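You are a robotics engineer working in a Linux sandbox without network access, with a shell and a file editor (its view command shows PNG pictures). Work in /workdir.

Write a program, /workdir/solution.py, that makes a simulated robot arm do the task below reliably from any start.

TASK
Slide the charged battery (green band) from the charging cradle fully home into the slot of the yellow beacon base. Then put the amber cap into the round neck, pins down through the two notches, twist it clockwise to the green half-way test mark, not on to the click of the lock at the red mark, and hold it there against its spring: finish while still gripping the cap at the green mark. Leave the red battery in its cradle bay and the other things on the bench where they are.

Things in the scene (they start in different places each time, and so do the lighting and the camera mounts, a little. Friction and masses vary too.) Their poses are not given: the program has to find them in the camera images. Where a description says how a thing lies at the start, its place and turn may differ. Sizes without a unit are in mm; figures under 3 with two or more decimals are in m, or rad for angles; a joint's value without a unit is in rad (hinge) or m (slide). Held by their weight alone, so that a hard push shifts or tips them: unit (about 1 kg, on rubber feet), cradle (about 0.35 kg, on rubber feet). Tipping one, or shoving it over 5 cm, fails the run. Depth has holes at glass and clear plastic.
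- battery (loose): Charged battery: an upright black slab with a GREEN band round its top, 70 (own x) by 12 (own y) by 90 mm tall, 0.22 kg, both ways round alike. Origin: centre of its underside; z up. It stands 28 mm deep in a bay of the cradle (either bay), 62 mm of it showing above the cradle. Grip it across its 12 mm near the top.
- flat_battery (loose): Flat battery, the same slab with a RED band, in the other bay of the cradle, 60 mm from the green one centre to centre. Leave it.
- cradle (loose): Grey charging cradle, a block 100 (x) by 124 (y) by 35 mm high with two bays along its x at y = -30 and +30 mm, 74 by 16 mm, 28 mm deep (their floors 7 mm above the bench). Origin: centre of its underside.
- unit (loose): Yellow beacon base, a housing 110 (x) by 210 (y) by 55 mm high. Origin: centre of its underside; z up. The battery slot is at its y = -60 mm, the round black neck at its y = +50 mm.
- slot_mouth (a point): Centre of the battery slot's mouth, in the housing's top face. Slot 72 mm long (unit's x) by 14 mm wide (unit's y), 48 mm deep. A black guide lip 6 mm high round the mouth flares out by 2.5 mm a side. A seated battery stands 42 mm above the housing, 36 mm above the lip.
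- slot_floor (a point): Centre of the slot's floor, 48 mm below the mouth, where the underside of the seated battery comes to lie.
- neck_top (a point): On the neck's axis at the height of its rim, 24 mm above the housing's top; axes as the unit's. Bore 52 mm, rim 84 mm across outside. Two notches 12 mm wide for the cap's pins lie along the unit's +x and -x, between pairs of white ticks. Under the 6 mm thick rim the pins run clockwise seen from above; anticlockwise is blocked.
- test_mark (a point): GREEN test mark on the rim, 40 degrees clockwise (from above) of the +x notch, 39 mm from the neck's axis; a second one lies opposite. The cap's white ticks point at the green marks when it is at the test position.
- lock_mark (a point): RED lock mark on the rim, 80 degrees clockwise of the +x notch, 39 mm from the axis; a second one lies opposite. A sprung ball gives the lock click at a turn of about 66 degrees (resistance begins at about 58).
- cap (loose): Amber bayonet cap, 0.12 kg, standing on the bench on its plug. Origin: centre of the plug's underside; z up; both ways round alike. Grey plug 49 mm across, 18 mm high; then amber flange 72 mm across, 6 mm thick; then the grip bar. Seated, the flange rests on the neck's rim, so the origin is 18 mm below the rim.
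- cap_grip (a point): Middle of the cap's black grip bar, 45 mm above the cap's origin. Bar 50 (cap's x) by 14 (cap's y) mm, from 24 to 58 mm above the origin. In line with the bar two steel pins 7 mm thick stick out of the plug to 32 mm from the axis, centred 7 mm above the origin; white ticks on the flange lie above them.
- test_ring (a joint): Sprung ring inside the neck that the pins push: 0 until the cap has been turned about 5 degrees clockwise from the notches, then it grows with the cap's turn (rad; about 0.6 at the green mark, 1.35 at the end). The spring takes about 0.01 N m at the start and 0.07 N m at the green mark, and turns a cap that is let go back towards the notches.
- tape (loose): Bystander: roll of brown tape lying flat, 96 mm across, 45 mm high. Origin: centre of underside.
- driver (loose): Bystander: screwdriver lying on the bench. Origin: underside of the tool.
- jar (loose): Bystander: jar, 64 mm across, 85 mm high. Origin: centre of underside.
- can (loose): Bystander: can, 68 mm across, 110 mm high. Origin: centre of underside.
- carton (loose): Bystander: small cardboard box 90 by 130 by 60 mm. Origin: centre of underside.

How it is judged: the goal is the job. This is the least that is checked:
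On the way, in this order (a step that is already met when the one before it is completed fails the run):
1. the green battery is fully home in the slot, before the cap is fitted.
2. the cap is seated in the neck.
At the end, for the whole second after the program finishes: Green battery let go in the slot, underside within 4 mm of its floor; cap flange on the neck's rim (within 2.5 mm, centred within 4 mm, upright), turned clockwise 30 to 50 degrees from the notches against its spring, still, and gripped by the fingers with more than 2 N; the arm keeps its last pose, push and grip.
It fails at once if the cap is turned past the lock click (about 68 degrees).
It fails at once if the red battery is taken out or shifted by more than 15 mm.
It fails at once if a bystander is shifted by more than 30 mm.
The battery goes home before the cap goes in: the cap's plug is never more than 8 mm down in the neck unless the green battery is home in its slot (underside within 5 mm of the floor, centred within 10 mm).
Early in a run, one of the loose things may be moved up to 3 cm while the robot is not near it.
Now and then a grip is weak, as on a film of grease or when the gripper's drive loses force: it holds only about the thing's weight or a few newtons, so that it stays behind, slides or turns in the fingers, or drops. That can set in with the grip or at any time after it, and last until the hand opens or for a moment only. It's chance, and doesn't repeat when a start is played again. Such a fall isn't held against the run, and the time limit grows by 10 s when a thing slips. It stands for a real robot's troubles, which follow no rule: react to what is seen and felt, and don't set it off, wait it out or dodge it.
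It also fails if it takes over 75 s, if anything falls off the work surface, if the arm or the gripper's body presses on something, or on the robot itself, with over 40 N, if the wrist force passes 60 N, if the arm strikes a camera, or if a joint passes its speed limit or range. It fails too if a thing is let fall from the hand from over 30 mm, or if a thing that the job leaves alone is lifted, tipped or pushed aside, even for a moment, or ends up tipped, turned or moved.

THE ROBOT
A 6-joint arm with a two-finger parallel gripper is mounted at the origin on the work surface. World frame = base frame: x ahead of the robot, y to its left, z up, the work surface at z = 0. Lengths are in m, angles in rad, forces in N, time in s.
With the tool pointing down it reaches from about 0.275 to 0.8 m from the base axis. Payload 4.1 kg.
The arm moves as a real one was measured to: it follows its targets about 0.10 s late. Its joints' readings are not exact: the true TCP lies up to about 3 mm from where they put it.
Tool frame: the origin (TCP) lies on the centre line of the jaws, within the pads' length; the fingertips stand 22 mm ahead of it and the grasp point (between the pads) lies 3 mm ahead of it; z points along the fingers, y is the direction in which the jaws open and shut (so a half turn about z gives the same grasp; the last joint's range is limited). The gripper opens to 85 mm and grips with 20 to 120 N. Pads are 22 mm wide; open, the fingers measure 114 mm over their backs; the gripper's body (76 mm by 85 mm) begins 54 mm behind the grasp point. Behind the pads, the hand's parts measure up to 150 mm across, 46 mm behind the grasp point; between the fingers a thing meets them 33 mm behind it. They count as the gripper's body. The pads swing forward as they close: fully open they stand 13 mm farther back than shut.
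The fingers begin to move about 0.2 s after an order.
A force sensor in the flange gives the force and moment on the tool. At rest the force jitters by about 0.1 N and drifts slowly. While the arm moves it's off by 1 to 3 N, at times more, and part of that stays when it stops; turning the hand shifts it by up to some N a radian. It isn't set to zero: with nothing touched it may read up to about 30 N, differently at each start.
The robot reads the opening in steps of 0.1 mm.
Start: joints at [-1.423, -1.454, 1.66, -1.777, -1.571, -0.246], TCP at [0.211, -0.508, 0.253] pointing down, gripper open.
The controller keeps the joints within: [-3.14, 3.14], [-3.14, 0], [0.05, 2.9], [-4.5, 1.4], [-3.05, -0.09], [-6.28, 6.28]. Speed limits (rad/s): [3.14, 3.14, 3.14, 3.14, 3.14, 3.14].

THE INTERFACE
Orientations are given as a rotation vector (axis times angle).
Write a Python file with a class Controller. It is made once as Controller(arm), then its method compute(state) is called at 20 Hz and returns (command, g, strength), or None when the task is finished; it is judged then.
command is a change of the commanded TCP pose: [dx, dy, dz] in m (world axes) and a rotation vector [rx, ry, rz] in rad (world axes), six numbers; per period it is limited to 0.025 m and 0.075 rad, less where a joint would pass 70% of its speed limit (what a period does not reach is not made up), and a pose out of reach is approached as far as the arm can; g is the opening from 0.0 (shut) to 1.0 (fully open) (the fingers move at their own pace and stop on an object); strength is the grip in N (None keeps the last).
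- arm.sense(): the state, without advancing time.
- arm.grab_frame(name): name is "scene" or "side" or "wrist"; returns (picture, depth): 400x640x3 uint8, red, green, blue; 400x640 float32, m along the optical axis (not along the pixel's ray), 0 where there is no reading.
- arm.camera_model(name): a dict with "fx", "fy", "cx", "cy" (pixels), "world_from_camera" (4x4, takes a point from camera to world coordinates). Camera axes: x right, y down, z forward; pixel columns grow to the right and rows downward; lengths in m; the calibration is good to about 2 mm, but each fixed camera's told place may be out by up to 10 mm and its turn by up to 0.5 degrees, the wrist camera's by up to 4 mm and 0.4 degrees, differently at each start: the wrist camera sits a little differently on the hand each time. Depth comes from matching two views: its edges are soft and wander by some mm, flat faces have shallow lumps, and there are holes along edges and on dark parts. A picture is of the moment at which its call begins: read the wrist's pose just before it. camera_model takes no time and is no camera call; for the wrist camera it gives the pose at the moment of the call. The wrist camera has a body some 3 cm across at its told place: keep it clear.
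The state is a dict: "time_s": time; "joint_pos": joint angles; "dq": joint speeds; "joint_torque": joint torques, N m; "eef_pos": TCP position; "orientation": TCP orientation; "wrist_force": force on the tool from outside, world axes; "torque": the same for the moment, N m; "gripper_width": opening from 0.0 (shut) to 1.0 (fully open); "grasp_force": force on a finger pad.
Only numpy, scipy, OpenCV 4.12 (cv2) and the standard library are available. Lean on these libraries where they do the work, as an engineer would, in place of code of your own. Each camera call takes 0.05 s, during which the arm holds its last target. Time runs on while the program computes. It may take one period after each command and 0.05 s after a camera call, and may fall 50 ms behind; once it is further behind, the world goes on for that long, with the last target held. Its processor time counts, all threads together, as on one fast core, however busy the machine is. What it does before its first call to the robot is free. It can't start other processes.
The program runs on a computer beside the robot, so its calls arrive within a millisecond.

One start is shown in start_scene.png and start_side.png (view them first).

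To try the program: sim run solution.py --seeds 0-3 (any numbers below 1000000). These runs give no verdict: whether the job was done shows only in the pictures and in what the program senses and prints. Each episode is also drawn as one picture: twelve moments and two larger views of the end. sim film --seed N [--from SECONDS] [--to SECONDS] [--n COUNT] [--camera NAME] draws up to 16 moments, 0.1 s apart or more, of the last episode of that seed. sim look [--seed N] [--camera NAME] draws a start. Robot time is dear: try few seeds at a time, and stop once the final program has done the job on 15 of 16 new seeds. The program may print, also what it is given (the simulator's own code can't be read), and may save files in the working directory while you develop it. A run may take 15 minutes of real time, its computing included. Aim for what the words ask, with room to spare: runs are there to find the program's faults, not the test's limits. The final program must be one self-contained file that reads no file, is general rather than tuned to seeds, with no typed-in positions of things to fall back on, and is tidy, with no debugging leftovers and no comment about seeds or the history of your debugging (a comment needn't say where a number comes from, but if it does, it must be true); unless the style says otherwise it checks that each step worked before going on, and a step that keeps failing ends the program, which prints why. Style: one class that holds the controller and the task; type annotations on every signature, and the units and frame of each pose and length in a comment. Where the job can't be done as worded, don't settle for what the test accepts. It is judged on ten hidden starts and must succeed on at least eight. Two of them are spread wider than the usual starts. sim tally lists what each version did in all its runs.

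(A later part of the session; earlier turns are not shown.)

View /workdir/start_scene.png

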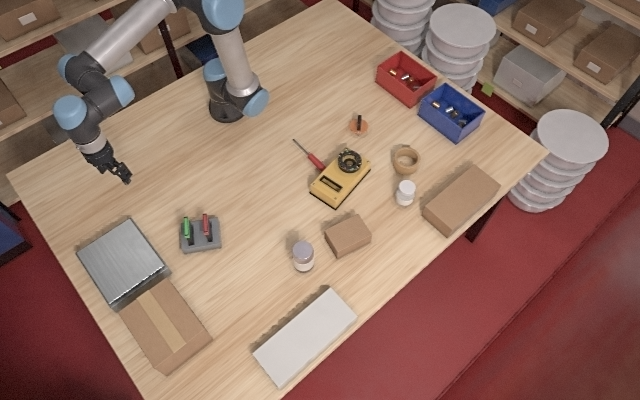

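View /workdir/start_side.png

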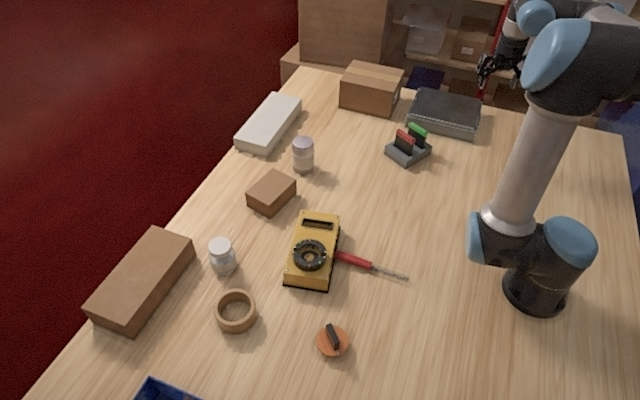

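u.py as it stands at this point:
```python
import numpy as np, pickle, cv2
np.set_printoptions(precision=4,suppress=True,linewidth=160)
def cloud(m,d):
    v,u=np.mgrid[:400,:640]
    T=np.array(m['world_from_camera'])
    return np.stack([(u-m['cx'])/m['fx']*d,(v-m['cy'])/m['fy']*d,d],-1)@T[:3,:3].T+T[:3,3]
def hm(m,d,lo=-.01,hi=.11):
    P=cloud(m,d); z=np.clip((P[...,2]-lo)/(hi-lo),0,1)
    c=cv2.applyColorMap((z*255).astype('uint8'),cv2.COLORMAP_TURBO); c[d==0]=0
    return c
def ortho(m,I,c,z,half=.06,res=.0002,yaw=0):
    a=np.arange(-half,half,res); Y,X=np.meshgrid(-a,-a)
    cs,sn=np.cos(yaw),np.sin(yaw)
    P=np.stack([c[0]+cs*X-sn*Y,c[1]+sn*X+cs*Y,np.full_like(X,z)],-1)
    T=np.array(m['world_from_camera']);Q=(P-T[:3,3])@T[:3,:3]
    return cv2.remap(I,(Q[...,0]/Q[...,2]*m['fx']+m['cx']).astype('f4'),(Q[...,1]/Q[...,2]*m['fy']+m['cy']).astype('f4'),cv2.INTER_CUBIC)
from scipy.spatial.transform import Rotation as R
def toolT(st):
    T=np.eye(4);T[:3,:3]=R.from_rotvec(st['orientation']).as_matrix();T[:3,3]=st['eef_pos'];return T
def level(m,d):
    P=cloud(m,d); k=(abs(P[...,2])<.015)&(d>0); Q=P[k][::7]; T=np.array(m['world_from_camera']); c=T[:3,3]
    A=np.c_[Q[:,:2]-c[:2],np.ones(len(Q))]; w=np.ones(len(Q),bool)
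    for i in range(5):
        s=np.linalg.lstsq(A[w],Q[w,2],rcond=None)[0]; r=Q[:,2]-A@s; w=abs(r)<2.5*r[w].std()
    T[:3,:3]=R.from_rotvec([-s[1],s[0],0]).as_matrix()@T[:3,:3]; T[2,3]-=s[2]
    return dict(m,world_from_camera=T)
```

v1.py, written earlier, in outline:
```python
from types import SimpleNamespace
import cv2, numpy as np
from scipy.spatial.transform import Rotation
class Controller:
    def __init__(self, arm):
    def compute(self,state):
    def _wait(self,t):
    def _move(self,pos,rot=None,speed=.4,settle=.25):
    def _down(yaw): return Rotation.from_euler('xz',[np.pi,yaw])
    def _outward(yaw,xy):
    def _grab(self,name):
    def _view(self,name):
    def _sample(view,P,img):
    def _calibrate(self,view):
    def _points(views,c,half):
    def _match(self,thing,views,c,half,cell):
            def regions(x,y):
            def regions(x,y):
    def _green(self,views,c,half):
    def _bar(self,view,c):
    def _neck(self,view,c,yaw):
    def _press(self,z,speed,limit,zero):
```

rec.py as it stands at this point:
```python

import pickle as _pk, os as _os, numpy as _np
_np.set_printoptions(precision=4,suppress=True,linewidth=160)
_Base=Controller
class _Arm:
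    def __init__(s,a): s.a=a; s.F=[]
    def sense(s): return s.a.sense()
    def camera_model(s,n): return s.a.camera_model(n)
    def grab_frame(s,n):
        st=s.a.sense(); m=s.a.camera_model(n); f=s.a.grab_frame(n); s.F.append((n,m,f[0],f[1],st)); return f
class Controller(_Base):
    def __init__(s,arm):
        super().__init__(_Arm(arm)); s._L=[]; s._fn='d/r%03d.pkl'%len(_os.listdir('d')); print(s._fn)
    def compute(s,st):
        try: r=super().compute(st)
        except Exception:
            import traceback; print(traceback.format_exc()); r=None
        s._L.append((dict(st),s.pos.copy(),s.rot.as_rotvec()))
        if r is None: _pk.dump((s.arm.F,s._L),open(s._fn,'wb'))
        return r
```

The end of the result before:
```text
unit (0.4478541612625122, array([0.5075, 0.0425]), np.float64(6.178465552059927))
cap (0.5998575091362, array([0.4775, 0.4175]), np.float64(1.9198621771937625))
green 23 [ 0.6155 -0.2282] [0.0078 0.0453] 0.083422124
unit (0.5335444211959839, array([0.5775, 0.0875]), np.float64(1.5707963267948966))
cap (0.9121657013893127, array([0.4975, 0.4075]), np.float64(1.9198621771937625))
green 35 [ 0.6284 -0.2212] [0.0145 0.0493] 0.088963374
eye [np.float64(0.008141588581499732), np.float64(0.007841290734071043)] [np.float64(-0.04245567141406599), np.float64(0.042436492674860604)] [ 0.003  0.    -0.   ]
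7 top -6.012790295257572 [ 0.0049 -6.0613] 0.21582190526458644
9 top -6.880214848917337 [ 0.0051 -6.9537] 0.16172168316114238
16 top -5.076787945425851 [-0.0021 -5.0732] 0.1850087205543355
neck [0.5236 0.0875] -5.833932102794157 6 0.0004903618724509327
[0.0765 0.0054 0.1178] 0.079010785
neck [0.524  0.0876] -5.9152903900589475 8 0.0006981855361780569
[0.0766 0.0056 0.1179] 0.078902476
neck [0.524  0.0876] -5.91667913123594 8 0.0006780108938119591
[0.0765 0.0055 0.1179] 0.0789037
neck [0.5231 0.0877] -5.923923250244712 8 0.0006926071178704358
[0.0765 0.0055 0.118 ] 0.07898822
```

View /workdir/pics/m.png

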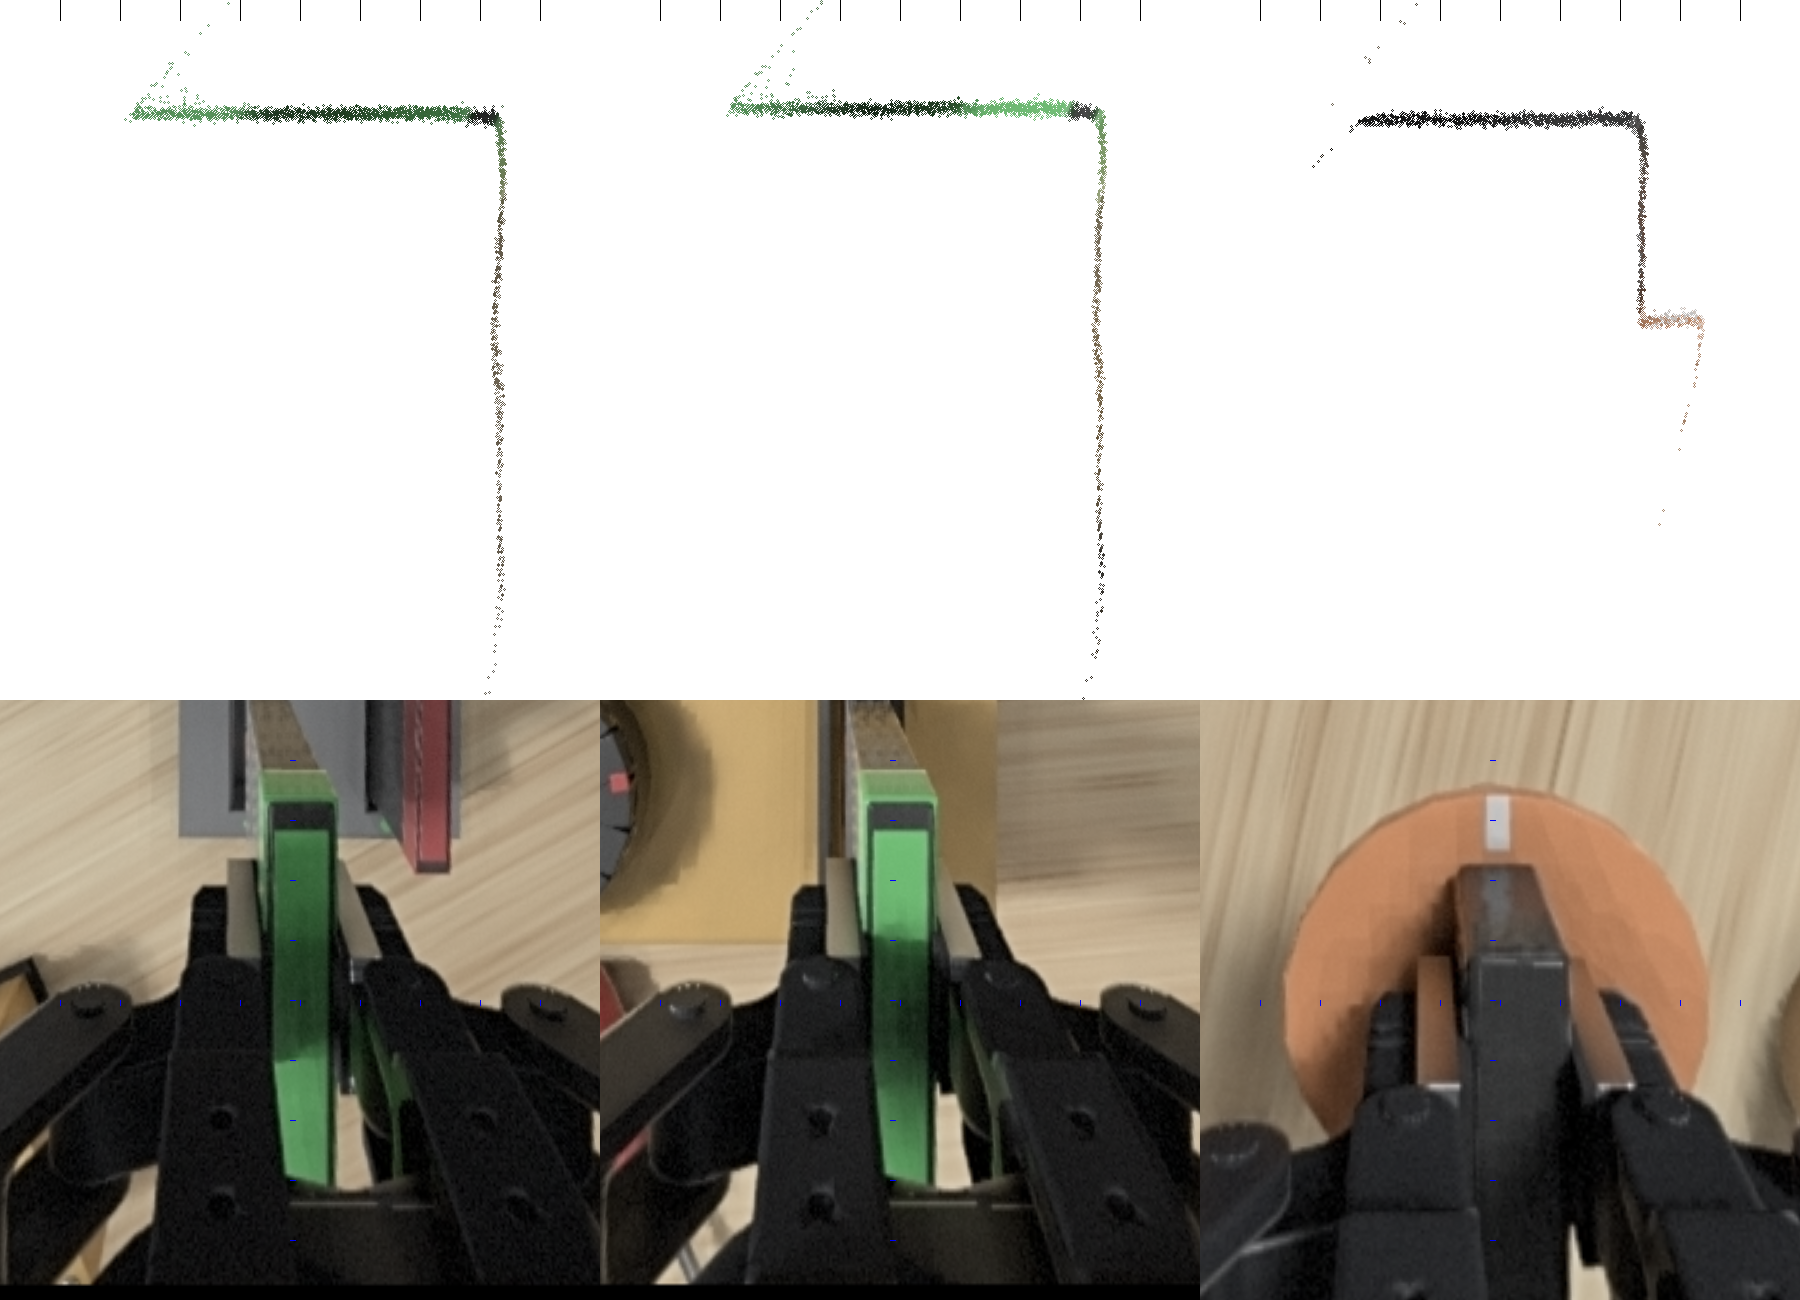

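```bash
cd /workdir; python3 - <<'E'
from u import *
import v1
C=v1.Controller(None)
rows=[]
for fn,c in (('d/r002.pkl',(.52,.04)),('d/p1.pkl',(.65,-.09))):
  F,L=pickle.load(open(fn,'rb'))
  def V(i):
    f=F[i]; C._grab=lambda n:(f[4],f[1],f[2],f[3]); return C._view(f[0])
  for i in (0,1):
    v=V(i);P,K=C._points([v],c,(.15,.15)); z=P[:,2];r,g,b=K.T;lum=K.mean(1)
    ims=[]
    for val in (z/.1,lum/1.3,np.log(g/b)/.7,np.log(r/g)/.7):
        ij=((P[:,:2]-np.array(c)+.15)/.005).astype(int); idx=ij[:,0]*61+ij[:,1]; n=np.bincount(idx,minlength=61*61)
        A=(np.bincount(idx,val,61*61)/np.maximum(n,1)).reshape(61,61)
        im=cv2.applyColorMap((np.clip(A,0,1)*255).astype('u1'),cv2.COLORMAP_TURBO); im[n.reshape(61,61)==0]=0
        ims.append(cv2.resize(im,None,fx=5,fy=5,interpolation=0))
    rows.append(np.hstack(ims))
cv2.imwrite('pics/m.png',np.vstack(rows))
E
```

View /workdir/pics/m.png

```text
<stdin>:12: RuntimeWarning: divide by zero encountered in divide
<stdin>:12: RuntimeWarning: invalid value encountered in divide
<stdin>:15: RuntimeWarning: invalid value encountered in cast
<stdin>:12: RuntimeWarning: divide by zero encountered in log
```

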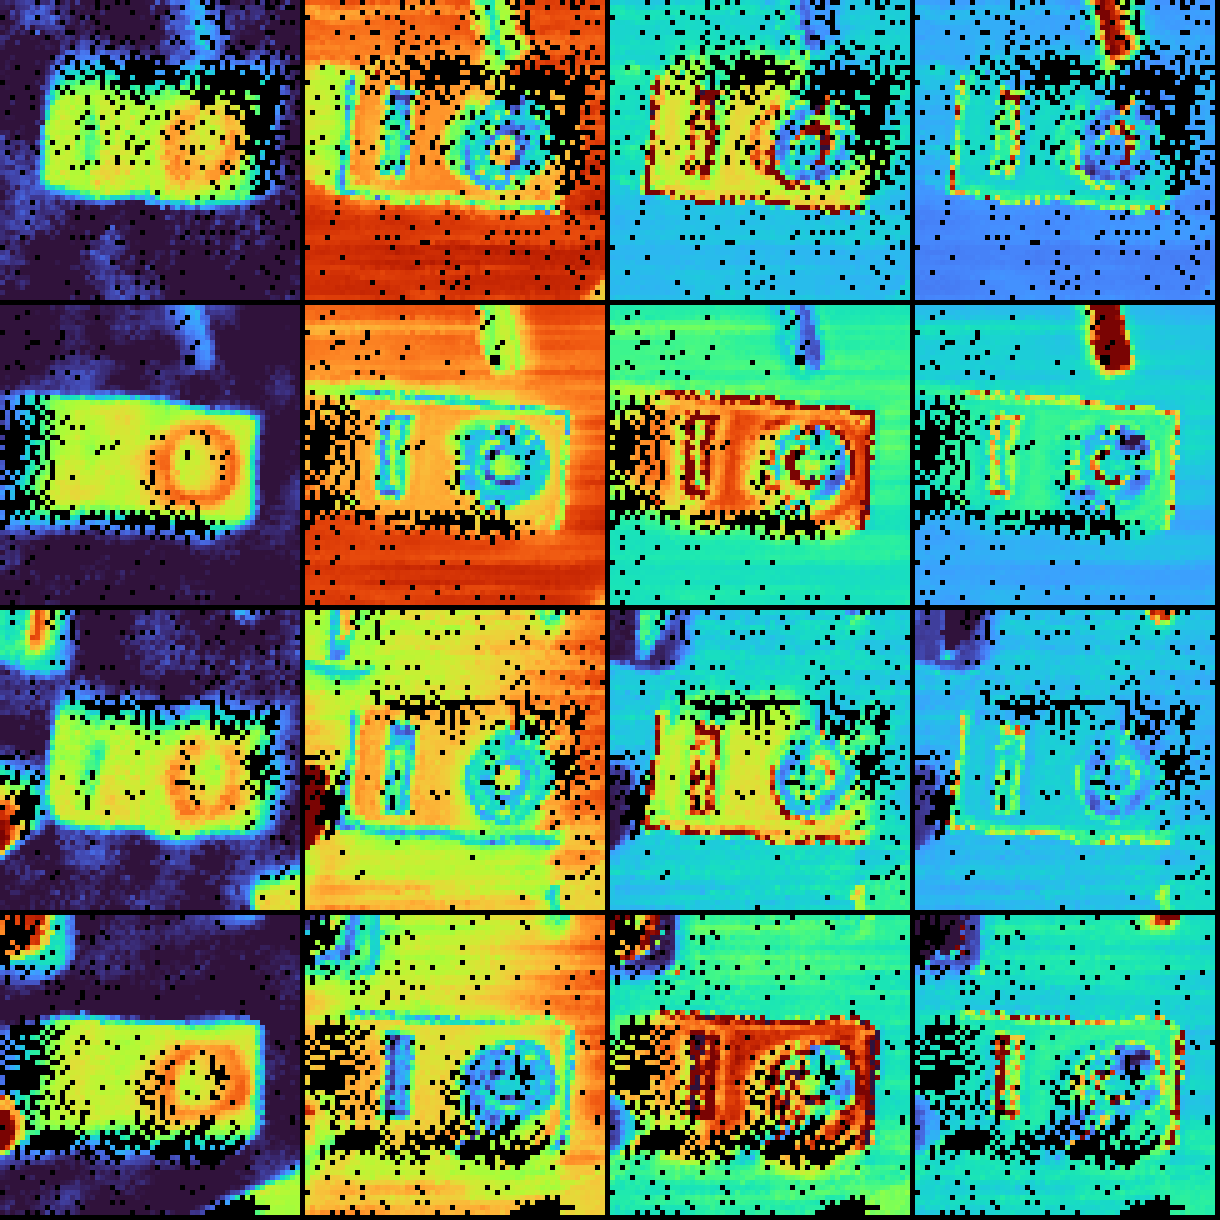

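```bash
cd /workdir; cat > solution.py <<'E'
"""Fit the charged battery into the beacon base, then hold the cap at the green test mark.

Units are m, rad, N and s. Positions and rotations are in the world (robot base) frame unless a
comment says otherwise. A pose is a pair (position, rotation); a yaw is a turn about world z.

The fixed cameras say roughly where things are. The wrist camera measures them from close by, and
also how a thing sits in the fingers, so that its own mounting error cancels when the two are
lined up. Contacts are made under force guard. Motions are generators that yield one commanded
TCP pose per control period; a step that goes wrong raises RuntimeError and is tried again.
"""
from collections.abc import Callable, Generator
from types import SimpleNamespace
from typing import Any

import cv2
import numpy as np
from scipy.spatial.transform import Rotation

Pose = tuple[np.ndarray, Rotation]  # position (m) and rotation
Steps = Generator[Pose, None, Any]  # commanded TCP poses, world frame
View = SimpleNamespace  # a camera frame, see Controller._view

PERIOD = 0.05  # s
UP = np.array([0.0, 0.0, 1.0])  # world z
ATTEMPTS = 6

# Hand: m, tool frame.
STROKE = 0.085  # full opening
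PAD_HALF_WIDTH = 0.011
APPROACH_OPENING = 0.036  # narrow enough to pass between the two batteries
GRIP_FORCE = 60.0  # N

# Battery and cap: m, in their own frames (origin at the centre of the underside).
BATTERY = SimpleNamespace(name="battery", length=0.070, thickness=0.012, top=0.090, hold=0.082)
CAP = SimpleNamespace(name="cap", length=0.050, thickness=0.014, top=0.058, hold=0.052)
FLANGE_TOP = 0.024
TICK_RADIUS = 0.031  # middle of the white tick on the flange

# Base: m, heights above the bench and places in its own frame.
DECK_Z, LIP_Z, RIM_Z, MARK_Z = 0.055, 0.061, 0.079, 0.080
SLOT_FLOOR_Z, CAP_SEAT_Z = 0.007, 0.061  # where the battery's and the cap's origins come to lie
NECK_Y, SLOT_Y = 0.050, -0.060
TEST_TURN = np.radians(40.0)  # clockwise from the notches
RIM_MARKS = [("white", x, y) for x in (-0.039, 0.039) for y in (-0.0085, 0.0085)] + [
    (colour, 0.039 * np.cos(np.radians(angle)), 0.039 * np.sin(np.radians(angle)))
    for colour, angle in (("green", -40), ("green", 140), ("red", -80), ("red", 100))
]  # (colour, x, y) from the neck's axis

# Search and travel: m, world frame.
REACH = (0.25, 0.83)  # from the robot's axis
CELL = 0.005  # of the top-down maps
CLEAR_Z = 0.122  # a carried thing's underside passes over the tallest bystander
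TRAVEL_Z = 0.170  # TCP height of the empty hand


class Controller:
    """The task, with the perception and motion it needs."""

    def __init__(self, arm: Any) -> None:
        cv2.setNumThreads(1)
        self.arm = arm
        self.templates = {"base": self._templates("base"), "cap": self._templates("cap")}
        self.task: Steps | None = None
        self.state: dict[str, Any] = {}
        self.pos, self.rot = np.zeros(3), Rotation.identity()  # commanded TCP pose, world frame
        self.opening = STROKE  # commanded, m
        self.eye_shift = np.zeros(3)  # correction of the wrist camera's place, m, tool frame
        self.neck = (np.zeros(2), 0.0)  # neck axis xy (m) and base yaw (rad), world frame

    def compute(self, state: dict[str, Any]) -> tuple[np.ndarray, float, float] | None:
        """Advance the task by one period."""
        self.state = state
        if self.task is None:
            self.pos, self.rot = self._tcp()
            self.task = self._job()
        try:
            pos, rot = next(self.task)
        except StopIteration:
            return None
        except RuntimeError as error:
            self._say(f"stopped: {error}")
            return None
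        command = np.r_[pos - self.pos, (rot * self.rot.inv()).as_rotvec()]
        self.pos, self.rot = pos, rot
        return command, self.opening / STROKE, GRIP_FORCE

    # ------------------------------------------------------------------ the task

    def _job(self) -> Steps:
        self._calibrate_eye()
        yield from self._persist("finding the base", self._survey_base)
        yield from self._persist("fitting the battery", self._fit_battery)
        yield from self._persist("fitting the cap", self._fit_cap)

    def _persist(self, what: str, step: Callable[[int], Steps]) -> Steps:
        """Run a step until it works; give up after ATTEMPTS tries."""
        for attempt in range(ATTEMPTS):
            try:
                return (yield from step(attempt))
            except RuntimeError as error:
                self._say(f"{what}: {error}")
        raise RuntimeError(f"{what} failed {ATTEMPTS} times")

    def _survey_base(self, attempt: int) -> Steps:
        yield from self._wait(0.2 * attempt)
        centre, yaw = self._match("base", [self._view("scene"), self._view("side")])
        self.neck = (centre + NECK_Y * self._heading(yaw + np.pi / 2), yaw)

    def _fit_battery(self, attempt: int) -> Steps:
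        if not self._gripping(BATTERY):
            yield from self._let_go()
            pose = yield from self._find_battery()
            if self._battery_home(pose):
                return
            yield from self._pick(BATTERY, pose)
        yield from self._carry(BATTERY, self._slot(), CLEAR_Z)
        view = self._view("wrist")
        self._find_neck(view)
        yield from self._line_up(BATTERY, view, self._slot(), LIP_Z + 0.012)
        view = self._view("wrist")
        self._read_rim(view)
        yield from self._insert(BATTERY, view, self._slot() + self._dither(attempt), LIP_Z,
                                SLOT_FLOOR_Z)
        yield from self._let_go()
        view = self._view("wrist")
        self._read_rim(view)
        pose = self._battery_pose(view, self._slot())
        if not self._battery_home(pose):
            raise RuntimeError("it is not home")
        self._say(f"battery home, underside {(pose[0][2] - SLOT_FLOOR_Z) * 1e3:+.1f} mm from the floor")

    def _fit_cap(self, attempt: int) -> Steps:
        if not self._gripping(CAP):
            yield from self._let_go()
            yield from self._pick(CAP, (yield from self._find_cap()))
        yield from self._carry(CAP, self.neck[0], CLEAR_Z)
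        yield from self._line_up(CAP, self._view("wrist"), self.neck[0], RIM_Z + 0.012)
        view = self._view("wrist")
        self._read_rim(view)
        free = yield from self._insert(CAP, view, self.neck[0] + self._dither(attempt), RIM_Z,
                                       CAP_SEAT_Z)
        yield from self._twist(-TEST_TURN, free)
        yield from self._wait(0.4)
        view = self._view("wrist")
        self._read_rim(view)
        pos, rot = self._held_pose(CAP, view)
        turn = self._half_turn(self.neck[1] - self._yaw(rot))
        self._say(f"cap {np.degrees(turn):.1f} deg {(pos[2] - CAP_SEAT_Z) * 1e3:+.1f} mm off {(pos[:2]-self.neck[0])*1e3} grip {self.state['grasp_force']:.0f}")

    def _find_battery(self) -> Steps:
        """Look for the green battery; returns its pose."""
        views = [self._view("scene"), self._view("side")]
        place = self._green_spot(views)
        yield from self._travel(place, np.arctan2(place[1], place[0]))
        self.opening = APPROACH_OPENING
        pos, rot = self._battery_pose(self._view("wrist"), place)
        yield from self._move(pos + 0.13 * UP, self._down(self._yaw(rot), pos))
        return self._battery_pose(self._view("wrist"), pos[:2])

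    def _find_cap(self) -> Steps:
        """Look for the cap; returns its pose."""
        place, yaw = self._match("cap", [self._view("scene"), self._view("side")])
        yield from self._travel(place, yaw)
        view = self._view("wrist")
        pos, rot = self._cap_pose(view, self._match("cap", [view], place)[0])
        yield from self._move(pos + 0.10 * UP, self._down(self._yaw(rot), pos))
        return self._cap_pose(self._view("wrist"), pos[:2])

    def _pick(self, thing: SimpleNamespace, pose: Pose) -> Steps:
        """Grip a thing near its top and check that it comes along."""
        pos, rot = pose
        hand = self._down(self._yaw(rot), pos)
        yield from self._move(pos + (thing.top + 0.03) * UP, hand, settle=0.0)
        yield from self._move(pos + thing.hold * UP, speed=0.1, settle=0.0, guard=15.0)
        yield from self._close()
        before = self._held_pose(thing, self._view("wrist"))[0] - self.state["eef_pos"]
        yield from self._move(self.pos + 0.012 * UP, settle=0.15)
        slid = self._held_pose(thing, self._view("wrist"))[0] - self.state["eef_pos"] - before
        if np.linalg.norm(slid) > 0.002 or self.state["grasp_force"] < GRIP_FORCE / 2:
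            yield from self._open()
            raise RuntimeError(f"the grip is weak {slid} {self.state['grasp_force']}")

    def _carry(self, thing: SimpleNamespace, place: np.ndarray, height: float) -> Steps:
        """Lift the held thing's underside to height (m) and take it over place (xy, m)."""
        z = height + thing.hold
        yield from self._move(np.r_[self.pos[:2], z], accel=0.8, settle=0.0)
        self._require_grip(thing)
        yield from self._move(np.r_[place, z], self._down(self.neck[1], place))

    def _line_up(self, thing: SimpleNamespace, view: View, place: np.ndarray, z: float) -> Steps:
        """Stand the held thing upright, square to the base, its origin at place (xy) and z (m)."""
        pos, rot = self._held_pose(thing, view)
        self._say(f"held {view.tool.inv().apply(pos - view.tcp) * 1e3} {np.degrees(rot.apply(UP)[:2])}")
        yaw = self._yaw(rot) + self._half_turn(self.neck[1] - self._yaw(rot))
        turn = Rotation.from_rotvec(yaw * UP) * rot.inv()
        yield from self._move(np.r_[place, z] + turn.apply(view.tcp - pos), turn * view.tool)

    def _insert(self, thing: SimpleNamespace, view: View, place: np.ndarray, mouth: float,
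                seat: float) -> Steps:
        """Lower the held thing at place (xy) through height mouth to height seat (m).

        Returns the wrist force (N, world axes) read before any contact.
        """
        yield from self._line_up(thing, view, place, mouth + 0.004)
        start, free = self.pos[2], self.state["wrist_force"].copy()
        depth = mouth + 0.004 - seat
        for travel, speed in ((0.011, 0.010), (depth - 0.004, 0.035), (depth + 0.004, 0.007)):
            if (yield from self._press(start - travel, speed, free)):
                break
        yield from self._hold(self.rot, free, 0.4)
        gap = self._held_pose(thing, self._view("wrist"))[0][2] - seat
        self._say(f"gap {gap * 1e3:.1f} force {self.state['wrist_force'] - free}")
        if gap > 0.002:
            raise RuntimeError(f"it stuck {gap * 1e3:.0f} mm short of its seat")
        return free

    def _twist(self, angle: float, free: np.ndarray) -> Steps:
        """Turn the hand by angle (rad) about world z, keeping a light push on the seat."""
        start, count = self.rot, int(abs(angle) / 0.5 / PERIOD) + 1
        for share in self._ease(count):
            yield from self._hold(Rotation.from_rotvec(share * angle * UP) * start, free, PERIOD)
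        yield from self._hold(self.rot, free, 0.3)

    def _slot(self) -> np.ndarray:
        """Centre of the battery slot: xy, m."""
        return self.neck[0] + (SLOT_Y - NECK_Y) * self._heading(self.neck[1] + np.pi / 2)

    def _battery_home(self, pose: Pose) -> bool:
        return bool(np.linalg.norm(pose[0][:2] - self._slot()) < 0.006
                    and abs(pose[0][2] - SLOT_FLOOR_Z) < 0.0025)

    def _dither(self, attempt: int) -> np.ndarray:
        return np.zeros(2)

    def _say(self, text: str) -> None:
        print(f"[{self.state['time_s']:5.1f} s] {text}")

    # ------------------------------------------------------------------ motion

    def _tcp(self) -> Pose:
        """The measured TCP pose."""
        return self.state["eef_pos"].copy(), Rotation.from_rotvec(self.state["orientation"])

    def _wait(self, seconds: float) -> Steps:
        for _ in range(round(seconds / PERIOD)):
            yield self.pos, self.rot

    def _move(self, pos: np.ndarray, rot: Rotation | None = None, speed: float = 0.4,
              accel: float = 1.5, settle: float = 0.25, guard: float = 25.0) -> Steps:
        """Move the TCP on a line to pos (m), rot; back off if the force changes by guard (N)."""
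        start, start_rot, free = self.pos, self.rot, self.state["wrist_force"].copy()
        shift = pos - start
        turn = np.zeros(3) if rot is None else (rot * start_rot.inv()).as_rotvec()
        length, angle = np.linalg.norm(shift), np.linalg.norm(turn)
        seconds = max(np.pi / 2 * max(length / speed, angle / 1.2),
                      np.pi * np.sqrt(max(length / accel, angle / 8.0) / 2))
        for share in self._ease(int(seconds / PERIOD) + 1):
            if np.linalg.norm(self.state["wrist_force"] - free) > guard:
                yield self.pos + np.clip(self._tcp()[0] - self.pos, -0.01, 0.01), self.rot
                raise RuntimeError("the hand ran into something")
            yield start + share * shift, Rotation.from_rotvec(share * turn) * start_rot
        yield from self._wait(settle)

    def _travel(self, place: np.ndarray, yaw: float) -> Steps:
        """Take the empty hand over place (xy, m), jaws across yaw (rad)."""
        yield from self._move(np.r_[place, TRAVEL_Z], self._down(yaw, place))

    def _comply(self, free: np.ndarray) -> np.ndarray:
        """This period's sideways give (m) to the force felt over the free reading (N)."""
        force = (self.state["wrist_force"] - free) * [1.0, 1.0, 0.0]
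        size = np.linalg.norm(force)
        return force / max(size, 1.0) * np.clip((size - 1.5) * 2e-5, 0.0, 2e-4)

    def _press(self, z: float, speed: float, free: np.ndarray) -> Steps:
        """Lower the TCP to z (m) at speed (m/s), giving sideways; returns whether it met a stop."""
        while self.pos[2] > z:
            if self.state["wrist_force"][2] - free[2] > 6.0:
                return True
            yield self.pos + self._comply(free) - speed * PERIOD * UP, self.rot
        return False

    def _hold(self, rot: Rotation, free: np.ndarray, seconds: float) -> Steps:
        """Keep a push of about 5 N downward, giving sideways, with the hand at rot."""
        for _ in range(round(seconds / PERIOD)):
            excess = self.state["wrist_force"][2] - free[2] - 5.0
            yield self.pos + self._comply(free) + np.clip(excess * 1.2e-5, -1e-4, 3e-4) * UP, rot

    def _close(self) -> Steps:
        self.opening = 0.0
        yield from self._wait(0.3)
        for _ in range(20):
            width = self.state["gripper_width"]
            yield from self._wait(0.1)
            if abs(self.state["gripper_width"] - width) < 0.003:
                return

    def _open(self) -> Steps:
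        self.opening = APPROACH_OPENING
        yield from self._wait(0.5)

    def _let_go(self) -> Steps:
        """Open the fingers if they are shut, and rise clear."""
        if self.opening == 0.0:
            yield from self._open()
        if self.pos[2] < TRAVEL_Z - 0.001:
            yield from self._move(np.r_[self.pos[:2], TRAVEL_Z])

    def _gripping(self, thing: SimpleNamespace) -> bool:
        width = self.state["gripper_width"] * STROKE
        return self.opening == 0.0 and abs(width - thing.thickness) < 0.005

    def _require_grip(self, thing: SimpleNamespace) -> None:
        if not self._gripping(thing):
            raise RuntimeError(f"the {thing.name} is not in the fingers")

    # ------------------------------------------------------------------ perception

    def _view(self, name: str) -> View:
        """Take a picture and level it on the bench.

        Gives rgb (1 = as bright as the bench), xyz (m, world frame, NaN without depth), the
        camera's pose (origin, axes) and the TCP pose (tcp, tool), all in the world frame.
        """
        self.state = self.arm.sense()
        model = self.arm.camera_model(name)
        rgb, depth = self.arm.grab_frame(name)
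        tcp, tool = self._tcp()
        mount = np.asarray(model["world_from_camera"])
        axes = mount[:3, :3]
        origin = mount[:3, 3] + (tool.apply(self.eye_shift) if name == "wrist" else 0.0)
        row, col = np.indices(depth.shape, np.float32)
        local = np.dstack([(col - model["cx"]) / model["fx"] * depth,
                           (row - model["cy"]) / model["fy"] * depth, depth]).astype(np.float32)
        local[depth <= 0] = np.nan
        bench = local[::5, ::5].reshape(-1, 3) @ axes.T
        bench = bench[np.abs(bench[:, 2] + origin[2]) < 0.025]
        if len(bench) < 100:
            raise RuntimeError(f"the {name} camera does not see the bench")
        centre, normal = self._fit_plane(bench)
        axes = Rotation.from_rotvec(np.cross(normal, UP)).as_matrix() @ axes
        origin[2] = -centre @ normal
        xyz = local @ axes.T.astype(np.float32) + origin.astype(np.float32)
        light = np.median(rgb[::5, ::5][np.abs(xyz[::5, ::5, 2]) < 0.01].mean(axis=1))
        return View(rgb=rgb.astype(np.float32) / np.float32(light), xyz=xyz, model=model,
                    origin=origin, axes=axes, tcp=tcp, tool=tool)

    def _calibrate_eye(self) -> None:
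        """Correct the wrist camera's told place from where it sees the open finger pads."""
        view = self._view("wrist")
        points = view.tool.inv().apply(view.xyz[view.xyz[..., 2] > 0] - view.tcp)  # m, tool frame
        points = points[(np.abs(points[:, 2] + 0.010) < 0.008) & (np.abs(points[:, 0]) < 0.02)]
        corners = []
        for side in (-1, 1):
            x, y, _ = points[np.abs(points[:, 1] - side * STROKE / 2) < 0.009].T
            if len(x) < 100:
                raise RuntimeError("the wrist camera does not see the fingers")
            front = np.percentile(x, 90)
            inner = np.median(y[np.abs(x - front + 0.009) < 0.005])
            edge = (np.abs(side * (y - inner) - 0.0035) < 0.0015) & (x > front - 0.004)
            corners.append([np.median(x[edge]) - PAD_HALF_WIDTH, inner, 0.0])
        self.eye_shift = -np.nan_to_num(np.mean(corners, axis=0))

    @staticmethod
    def _points(view: View, place: np.ndarray | None = None,
                radius: float = 0.0) -> tuple[np.ndarray, np.ndarray]:
        """Points (m) and colours just above the bench: around place (xy, m), or all in reach."""
        x, y, z = np.moveaxis(view.xyz, -1, 0)
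        if place is None:
            keep = (np.hypot(x, y) > REACH[0]) & (np.hypot(x, y) < REACH[1]) & (x > 0.0)
        else:
            keep = np.hypot(x - place[0], y - place[1]) < radius
        keep &= (z > -0.02) & (z < 0.135)
        if keep.sum() < 50:
            raise RuntimeError("the place is out of sight")
        return view.xyz[keep].astype(float), view.rgb[keep]

    @staticmethod
    def _sample(view: View, points: np.ndarray, image: np.ndarray) -> np.ndarray:
        """An image's values where a grid of points (m, world frame) appears in the view."""
        x, y, z = np.moveaxis((points - view.origin) @ view.axes, -1, 0)
        model = view.model
        return cv2.remap(image, (x / z * model["fx"] + model["cx"]).astype(np.float32),
                         (y / z * model["fy"] + model["cy"]).astype(np.float32), cv2.INTER_LINEAR)

    @staticmethod
    def _templates(kind: str) -> list[tuple[float, list[np.ndarray]]]:
        """Per yaw (rad), the weighted top-down masks of the regions that _match tests."""
        count = round((0.14 if kind == "base" else 0.06) / CELL)
        grid = (np.mgrid[-count:count + 1, -count:count + 1].T @ [1j, 1]) * CELL
        templates = []
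        for yaw in np.radians(np.arange(0, 360, 6) if kind == "base" else np.arange(0, 180, 10)):
            own = grid * np.exp(-1j * yaw)  # x + iy, m, the thing's own frame
            x, y = np.abs(own.real), own.imag
            if kind == "base":
                edge, neck = np.maximum(x - 0.055, np.abs(y) - 0.105), np.abs(own - 1j * NECK_Y)
                slot = np.maximum(x - 0.040, np.abs(y - SLOT_Y) - 0.011)
                regions = [(0.35, (edge < -0.003) & (neck > 0.046) & (slot > 0.004)),
                           (0.30, (neck > 0.027) & (neck < 0.042)), (0.15, slot < 0.0),
                           (0.20, (edge > 0.008) & (edge < 0.020))]
            else:
                bar, ring = np.maximum(x - 0.025, np.abs(y) - 0.007), np.abs(own)
                regions = [(0.4, (ring < 0.035) & (bar > 0.002)), (0.3, bar < 0.0),
                           (0.3, (ring > 0.042) & (ring < 0.055))]
            templates.append((yaw, [np.float32(w * m / m.sum()) for w, m in regions]))
        return templates

    def _match(self, kind: str, views: list[View],
               near: np.ndarray | None = None) -> tuple[np.ndarray, float]:
        """Best place (xy, m) and yaw (rad) of the base or the cap, by height and colour."""
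        best = (0.3, None, 0.0)
        for view in views:
            points, colours = self._points(view, near, 0.20 if kind == "base" else 0.12)
            z, (red, green, blue), light = points[:, 2], colours.T, colours.mean(axis=1)
            if kind == "base":
                level = np.abs(z - DECK_Z) < 0.012
                tests = [level & (green > 1.2 * blue) & (light > 0.5),
                         (np.abs(z - RIM_Z) < 0.016) & (light < 0.7),
                         (z > 0.01) & (light < 0.7), ~level]
            else:
                tests = [(np.abs(z - 0.028) < 0.016) & (red > 1.2 * green) & (red < 2.2 * green),
                         (np.abs(z - 0.048) < 0.020) & (light < 0.8), z < 0.014]
            corner = points[:, :2].min(axis=0)
            cells = ((points[:, :2] - corner) / CELL).astype(int)
            shape = cells.max(axis=0) + 1
            index = np.ravel_multi_index(cells.T, shape)
            counts = np.maximum(np.bincount(index, minlength=shape.prod()), 1)
            layers = [np.float32(np.bincount(index, 2.0 * test - 1.0, shape.prod()) / counts)
                      .reshape(shape) for test in tests]
            for yaw, masks in self.templates[kind]:
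                scores = sum(cv2.filter2D(layer, -1, mask, borderType=cv2.BORDER_CONSTANT)
                             for layer, mask in zip(layers, masks))
                _, score, _, (col, row) = cv2.minMaxLoc(scores)
                if score > best[0]:
                    best = (score, corner + (np.array([row, col]) + 0.5) * CELL, yaw)
        self._say(f"match {kind} {best}")
        if best[1] is None:
            raise RuntimeError(f"the {kind} is not to be seen")
        return best[1], best[2]

    def _mark(self, view: View, colour: str, centre: np.ndarray, rot: Rotation,
              half: float) -> np.ndarray | None:
        """Middle (m) of a coloured mark within half (m) of centre (m), in the xy plane of rot."""
        square = np.mgrid[-half:half:41j, -half:half:41j, 0:1].reshape(3, -1).T
        points = (rot.apply(square) + centre).reshape(41, 41, 3)
        red, green, blue = cv2.split(self._sample(view, points, view.rgb))
        value = {"white": 2 * blue - red, "green": green - np.maximum(red, blue),
                 "red": red - green - np.abs(green - blue)}[colour]
        ground, peak = np.median(value), value.max()
        weight = np.maximum(value - (ground + peak) / 2, 0.0)
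        heights = self._sample(view, points, np.ascontiguousarray(view.xyz[..., 2]))
        if peak - ground < 0.08 or (heights[weight > 0] > centre[2] + 0.012).any():
            return None
        return np.average(points.reshape(-1, 3), axis=0, weights=weight.ravel())

    def _find_neck(self, view: View) -> None:
        """Find the base anew, around its last known place."""
        centre, yaw = self._match("base", [view], self.neck[0] / 2 + self._slot() / 2)
        self.neck = (centre + NECK_Y * self._heading(yaw + np.pi / 2), yaw)
        self._read_rim(view)

    def _read_rim(self, view: View) -> None:
        """Refine the neck's place and yaw from the coloured marks on its rim."""
        centre, yaw = complex(*self.neck[0]), self.neck[1]
        for half in (0.007, 0.005, 0.0045):
            pairs = []  # x + iy, m: in the base's frame, and as seen in the world frame
            for colour, x, y in RIM_MARKS:
                guess = centre + complex(x, y) * np.exp(1j * yaw)
                seen = self._mark(view, colour, np.array([guess.real, guess.imag, MARK_Z]),
                                  Rotation.from_rotvec(yaw * UP), half)
                if seen is not None:
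                    pairs.append((complex(x, y), complex(*seen[:2])))
            while True:
                if len(pairs) < 3:
                    raise RuntimeError("the marks on the neck are not to be seen")
                own, world = np.array(pairs).T
                if len(pairs) > 4:
                    yaw = np.angle(np.vdot(own - own.mean(), world - world.mean()))
                centres = world - own * np.exp(1j * yaw)
                centre = centres.mean()
                misfit = np.abs(centres - centre)
                if misfit.max() < half / 5:
                    break
                del pairs[misfit.argmax()]
        self.neck = (np.array([centre.real, centre.imag]), float(yaw))
        self._say(f"neck {self.neck[0]*1e3} {np.degrees(yaw):.2f} n={len(pairs)} e={misfit.max()*1e3:.2f}")

    @staticmethod
    def _is_green(colours: np.ndarray) -> np.ndarray:
        red, green, blue = colours.T
        return (green > 1.12 * red) & (green > 1.12 * blue) & (green - red > 0.05)

    def _green_spot(self, views: list[View]) -> np.ndarray:
        """Place (xy, m) of the largest patch of green."""
        clouds = [self._points(view) for view in views]
        points = np.vstack([xyz[self._is_green(colours)] for xyz, colours in clouds])
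        if len(points) < 8:
            raise RuntimeError("the green battery is not to be seen")
        return self._densest(points, 0.04).mean(axis=0)[:2]

    def _battery_pose(self, view: View, near: np.ndarray) -> Pose:
        """Pose of the battery that stands near a place (xy, m)."""
        points, colours = self._points(view, near, 0.09)
        points = points[self._is_green(colours)]
        if len(points) < 150:
            raise RuntimeError("the green battery is not where it was seen")
        points = self._densest(points, 0.05)
        top = points[np.abs(points[:, 2] - np.percentile(points[:, 2], 70)) < 0.0015]
        return self._top_pose(BATTERY, top)

    def _cap_pose(self, view: View, near: np.ndarray) -> Pose:
        """Pose of the cap that stands near a place (xy, m)."""
        points, _ = self._points(view, near, 0.034)
        top = points[np.abs(points[:, 2] - CAP.top) < 0.003]
        if len(top) < 150:
            raise RuntimeError("the cap's bar is not where it was seen")
        return self._top_pose(CAP, top)

    def _top_pose(self, thing: SimpleNamespace, top: np.ndarray) -> Pose:
        """Pose of an upright thing from points (m) on its oblong top."""
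        axes = np.linalg.eigh(np.cov(top[:, :2].T))[1]
        middle = axes @ np.percentile(top[:, :2] @ axes, [2, 98], axis=0).mean(axis=0)
        return (np.r_[middle, np.median(top[:, 2]) - thing.top],
                Rotation.from_rotvec(np.arctan2(axes[1, 1], axes[0, 1]) * UP))

    def _held_pose(self, thing: SimpleNamespace, view: View) -> Pose:
        """Pose of the thing in the fingers, from its top and its end that faces the camera."""
        self._require_grip(thing)
        close = np.linalg.norm(view.xyz - view.tcp.astype(np.float32), axis=2) < 0.08
        points = view.tool.inv().apply(view.xyz[close] - view.tcp)  # m, tool frame
        profile = points[np.abs(points[:, 1]) < 0.003][:, ::2]  # x, z
        top = profile[(np.abs(profile[:, 0]) < 0.015) & (np.abs(profile[:, 1]) < 0.035)]
        if len(top) < 50:
            raise RuntimeError(f"the {thing.name} is not to be seen in the fingers")
        line = cv2.fitLine(np.float32(top * 1e3), cv2.DIST_WELSCH, 1.0, 0.01, 0.001).ravel()
        along, point = line[:2] * np.sign(line[0]), line[2:] / 1e3
        down = np.array([-along[1], along[0]])
        ahead, below = (profile - point) @ along, (profile - point) @ down
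        end = np.percentile(ahead[np.abs(below) < 0.0015], 99)
        face = (below > 0.005) & (below < 0.025) & (np.abs(ahead - end) < 0.002)
        if face.sum() > 20:
            end = np.median(ahead[face])
        x, z = point + (end - thing.length / 2) * along + thing.top * down
        pos = view.tcp + view.tool.apply([x, 0.0, z])
        rot = view.tool * Rotation.from_euler("xy", [np.pi, -np.arctan2(along[1], along[0])])
        if thing is CAP:
            guess = pos + rot.apply([TICK_RADIUS, 0.0, FLANGE_TOP])
            tick = self._mark(view, "white", guess, rot, 0.0055)
            self._say(f"tick {None if tick is None else rot.inv().apply(tick - guess) * 1e3}")
            if tick is not None:
                across = rot.apply([0.0, 1.0, 0.0])
                pos += across * np.clip((tick - guess) @ across, -0.001, 0.001)
        return pos, rot

    # ------------------------------------------------------------------ geometry

    @staticmethod
    def _fit_plane(points: np.ndarray) -> tuple[np.ndarray, np.ndarray]:
        """A point (m) on, and the upward normal of, the plane that most points (m) lie in."""
        inliers = points
        for _ in range(6):
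            centre = inliers.mean(axis=0)
            normal = np.linalg.eigh(np.cov(inliers.T))[1][:, 0]
            distance = np.abs((points - centre) @ normal)
            inliers = points[distance < 3.0 * np.median(distance)]
        return centre, normal * np.sign(normal[2])

    @staticmethod
    def _densest(points: np.ndarray, radius: float) -> np.ndarray:
        """The points (m) within the fullest ball of that radius (m)."""
        seeds = points[::len(points) // 100 + 1]
        near = np.linalg.norm(points - seeds[:, None], axis=2) < radius
        centre = points[near[near.sum(axis=1).argmax()]].mean(axis=0)
        return points[np.linalg.norm(points - centre, axis=1) < radius]

    @staticmethod
    def _ease(count: int) -> np.ndarray:
        """Shares of a move, from rest to rest in count periods."""
        return 0.5 - 0.5 * np.cos(np.pi * np.arange(1, count + 1) / count)

    @staticmethod
    def _heading(yaw: float) -> np.ndarray:
        return np.array([np.cos(yaw), np.sin(yaw)])

    @staticmethod
    def _yaw(rot: Rotation) -> float:
        x, y, _ = rot.apply([1.0, 0.0, 0.0])
        return float(np.arctan2(y, x))

    @staticmethod
    def _half_turn(angle: float) -> float:
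        """An angle (rad) brought within a quarter turn of zero by half turns."""
        return (angle + np.pi / 2) % np.pi - np.pi / 2

    def _down(self, yaw: float, place: np.ndarray) -> Rotation:
        """Hand pointing down at place (m), x along yaw (rad), camera away from the robot."""
        outward = np.arctan2(place[1], place[0])
        return Rotation.from_euler("xz", [np.pi, outward + self._half_turn(yaw - outward)])
E
sed -i "s|'d/r%03d.pkl'%len(_os.listdir('d'))|'d/r_%s.pkl'%_os.urandom(3).hex()|" rec.py
cat >> u.py <<'E'
def replay(fn):
    import solution
    F,L=pickle.load(open(fn,'rb'))
    class A:
        i=0
        def sense(s): return F[s.i][4]
        def camera_model(s,n): return F[s.i][1]
        def grab_frame(s,n): return F[s.i][2],F[s.i][3]
    C=solution.Controller(A()); C.opening=0.
    def V(i): C.arm.i=i; return C._view(F[i][0])
    C.arm.i=[f[0] for f in F].index('wrist'); C._calibrate_eye()
    return C,V,F,L
E
python3 - <<'E'
from u import *
from solution import *
import time
for fn in ('d/p1.pkl','d/r002.pkl'):
    C,V,F,L=replay(fn)
    for i in (0,1):
        v=V(i);t=time.process_time();C._match('base',[v]);print(time.process_time()-t);C._match('cap',[v]);print(C._green_spot([v]))
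print(C.eye_shift)
C.neck=(np.array([.52,.08]),-.1)
C._find_neck(V(8))
for i in (9,10,11,17,18,19,20): C._read_rim(V(i))
for i in (3,4):print(C._battery_pose(V(i),(.62,-.23))[0])
for i in (6,7,8,9,10):
    v=V(i);p,r=C._held_pose(BATTERY,v);print(p,r.as_euler('xyz',True))
for i in (15,16,17,18,19,20):
    v=V(i);p,r=C._held_pose(CAP,v);print(p,r.as_euler('xyz',True))
E
```

```text
[  0.0 s] match base (0.6949882507324219, array([ 0.6625, -0.0841]), np.float64(6.178465552059927))
1.072479134
[  0.0 s] match cap (0.7237746715545654, array([0.4025, 0.3109]), np.float64(2.443460952792061))
[ 0.5052 -0.1985]
[  0.1 s] match base (0.732097864151001, array([ 0.6627, -0.089 ]), np.float64(6.178465552059927))
0.4768660869999999
[  0.1 s] match cap (0.9092697501182556, array([0.4027, 0.311 ]), np.float64(2.443460952792061))
[ 0.499  -0.2012]
[  0.0 s] match base (0.5916423797607422, array([0.5125, 0.0403]), np.float64(6.178465552059927))
1.1086809809999996
[  0.0 s] match cap (0.5859206914901733, array([0.4775, 0.4153]), np.float64(1.9198621771937625))
[ 0.6084 -0.2233]
[  0.1 s] match base (0.7732951641082764, array([0.5275, 0.0351]), np.float64(6.178465552059927))
0.8573846679999999
[  0.1 s] match cap (0.9279536008834839, array([0.4975, 0.4101]), np.float64(1.9198621771937625))
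[ 0.6273 -0.222 ]
[ 0.003  0.    -0.   ]
[  8.3 s] match base (0.6528536081314087, array([0.5198, 0.038 ]), np.float64(6.178465552059927))
[  8.3 s] neck [523.9227  87.4073] -5.91 n=8 e=0.87
[  9.3 s] neck [524.1463  87.4089] -5.92 n=8 e=0.77
[ 13.9 s] neck [524.3245  87.2559] -5.91 n=8 e=0.73
[ 15.3 s] neck [524.1239  87.4237] -5.92 n=8 e=0.74
[ 25.1 s] neck [523.0814  87.7102] -5.92 n=8 e=0.75
[ 25.9 s] neck [523.3178  88.1288] -5.92 n=3 e=0.39
[ 29.1 s] neck [523.644  87.962] -5.76 n=5 e=0.36
[ 31.2 s] neck [523.3981  87.4934] -5.76 n=4 e=0.25
[ 0.6222 -0.2295  0.0075]
[ 0.6224 -0.2301  0.0076]
[ 0.6222 -0.2299  0.0077] [ -0.0016  -0.485  -29.7887]
[ 0.6215 -0.2294  0.1258] [  0.0027  -0.0072 -29.7888]
[ 0.4944 -0.0199  0.1266] [ 0.0051  0.2065 -6.0023]
[ 0.5108 -0.0217  0.0717] [ 0.0093 -0.0252 -5.8325]
[ 0.5121 -0.0219  0.0076] [-0.0295  0.1213 -5.9048]
[ 20.9 s] tick [0.0997 0.4831 0.    ]
[ 0.4979  0.4367 -0.0002] [ -0.0214   0.0649 101.7669]
[ 22.3 s] tick [ 0.1602  0.4669 -0.    ]
[0.4978 0.4366 0.127 ] [  0.0049   0.1021 101.7669]
[ 25.1 s] tick [ 0.0831 -0.2454 -0.    ]
[0.4482 0.0952 0.1178] [ 0.0017 -0.1217 -5.915 ]
[ 25.9 s] tick [-0.0717 -0.2476 -0.    ]
[0.5221 0.0875 0.0877] [ 0.0008 -0.301  -5.9253]
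[ 29.1 s] tick [ 0.2274 -0.2076 -0.    ]
[0.5222 0.0877 0.0608] [ 0.0089  0.3042 -5.9204]
[ 31.2 s] tick [ 0.1986 -0.3259  0.    ]
[0.5227 0.0882 0.0609] [  0.0754  -0.0855 -46.0095]
```

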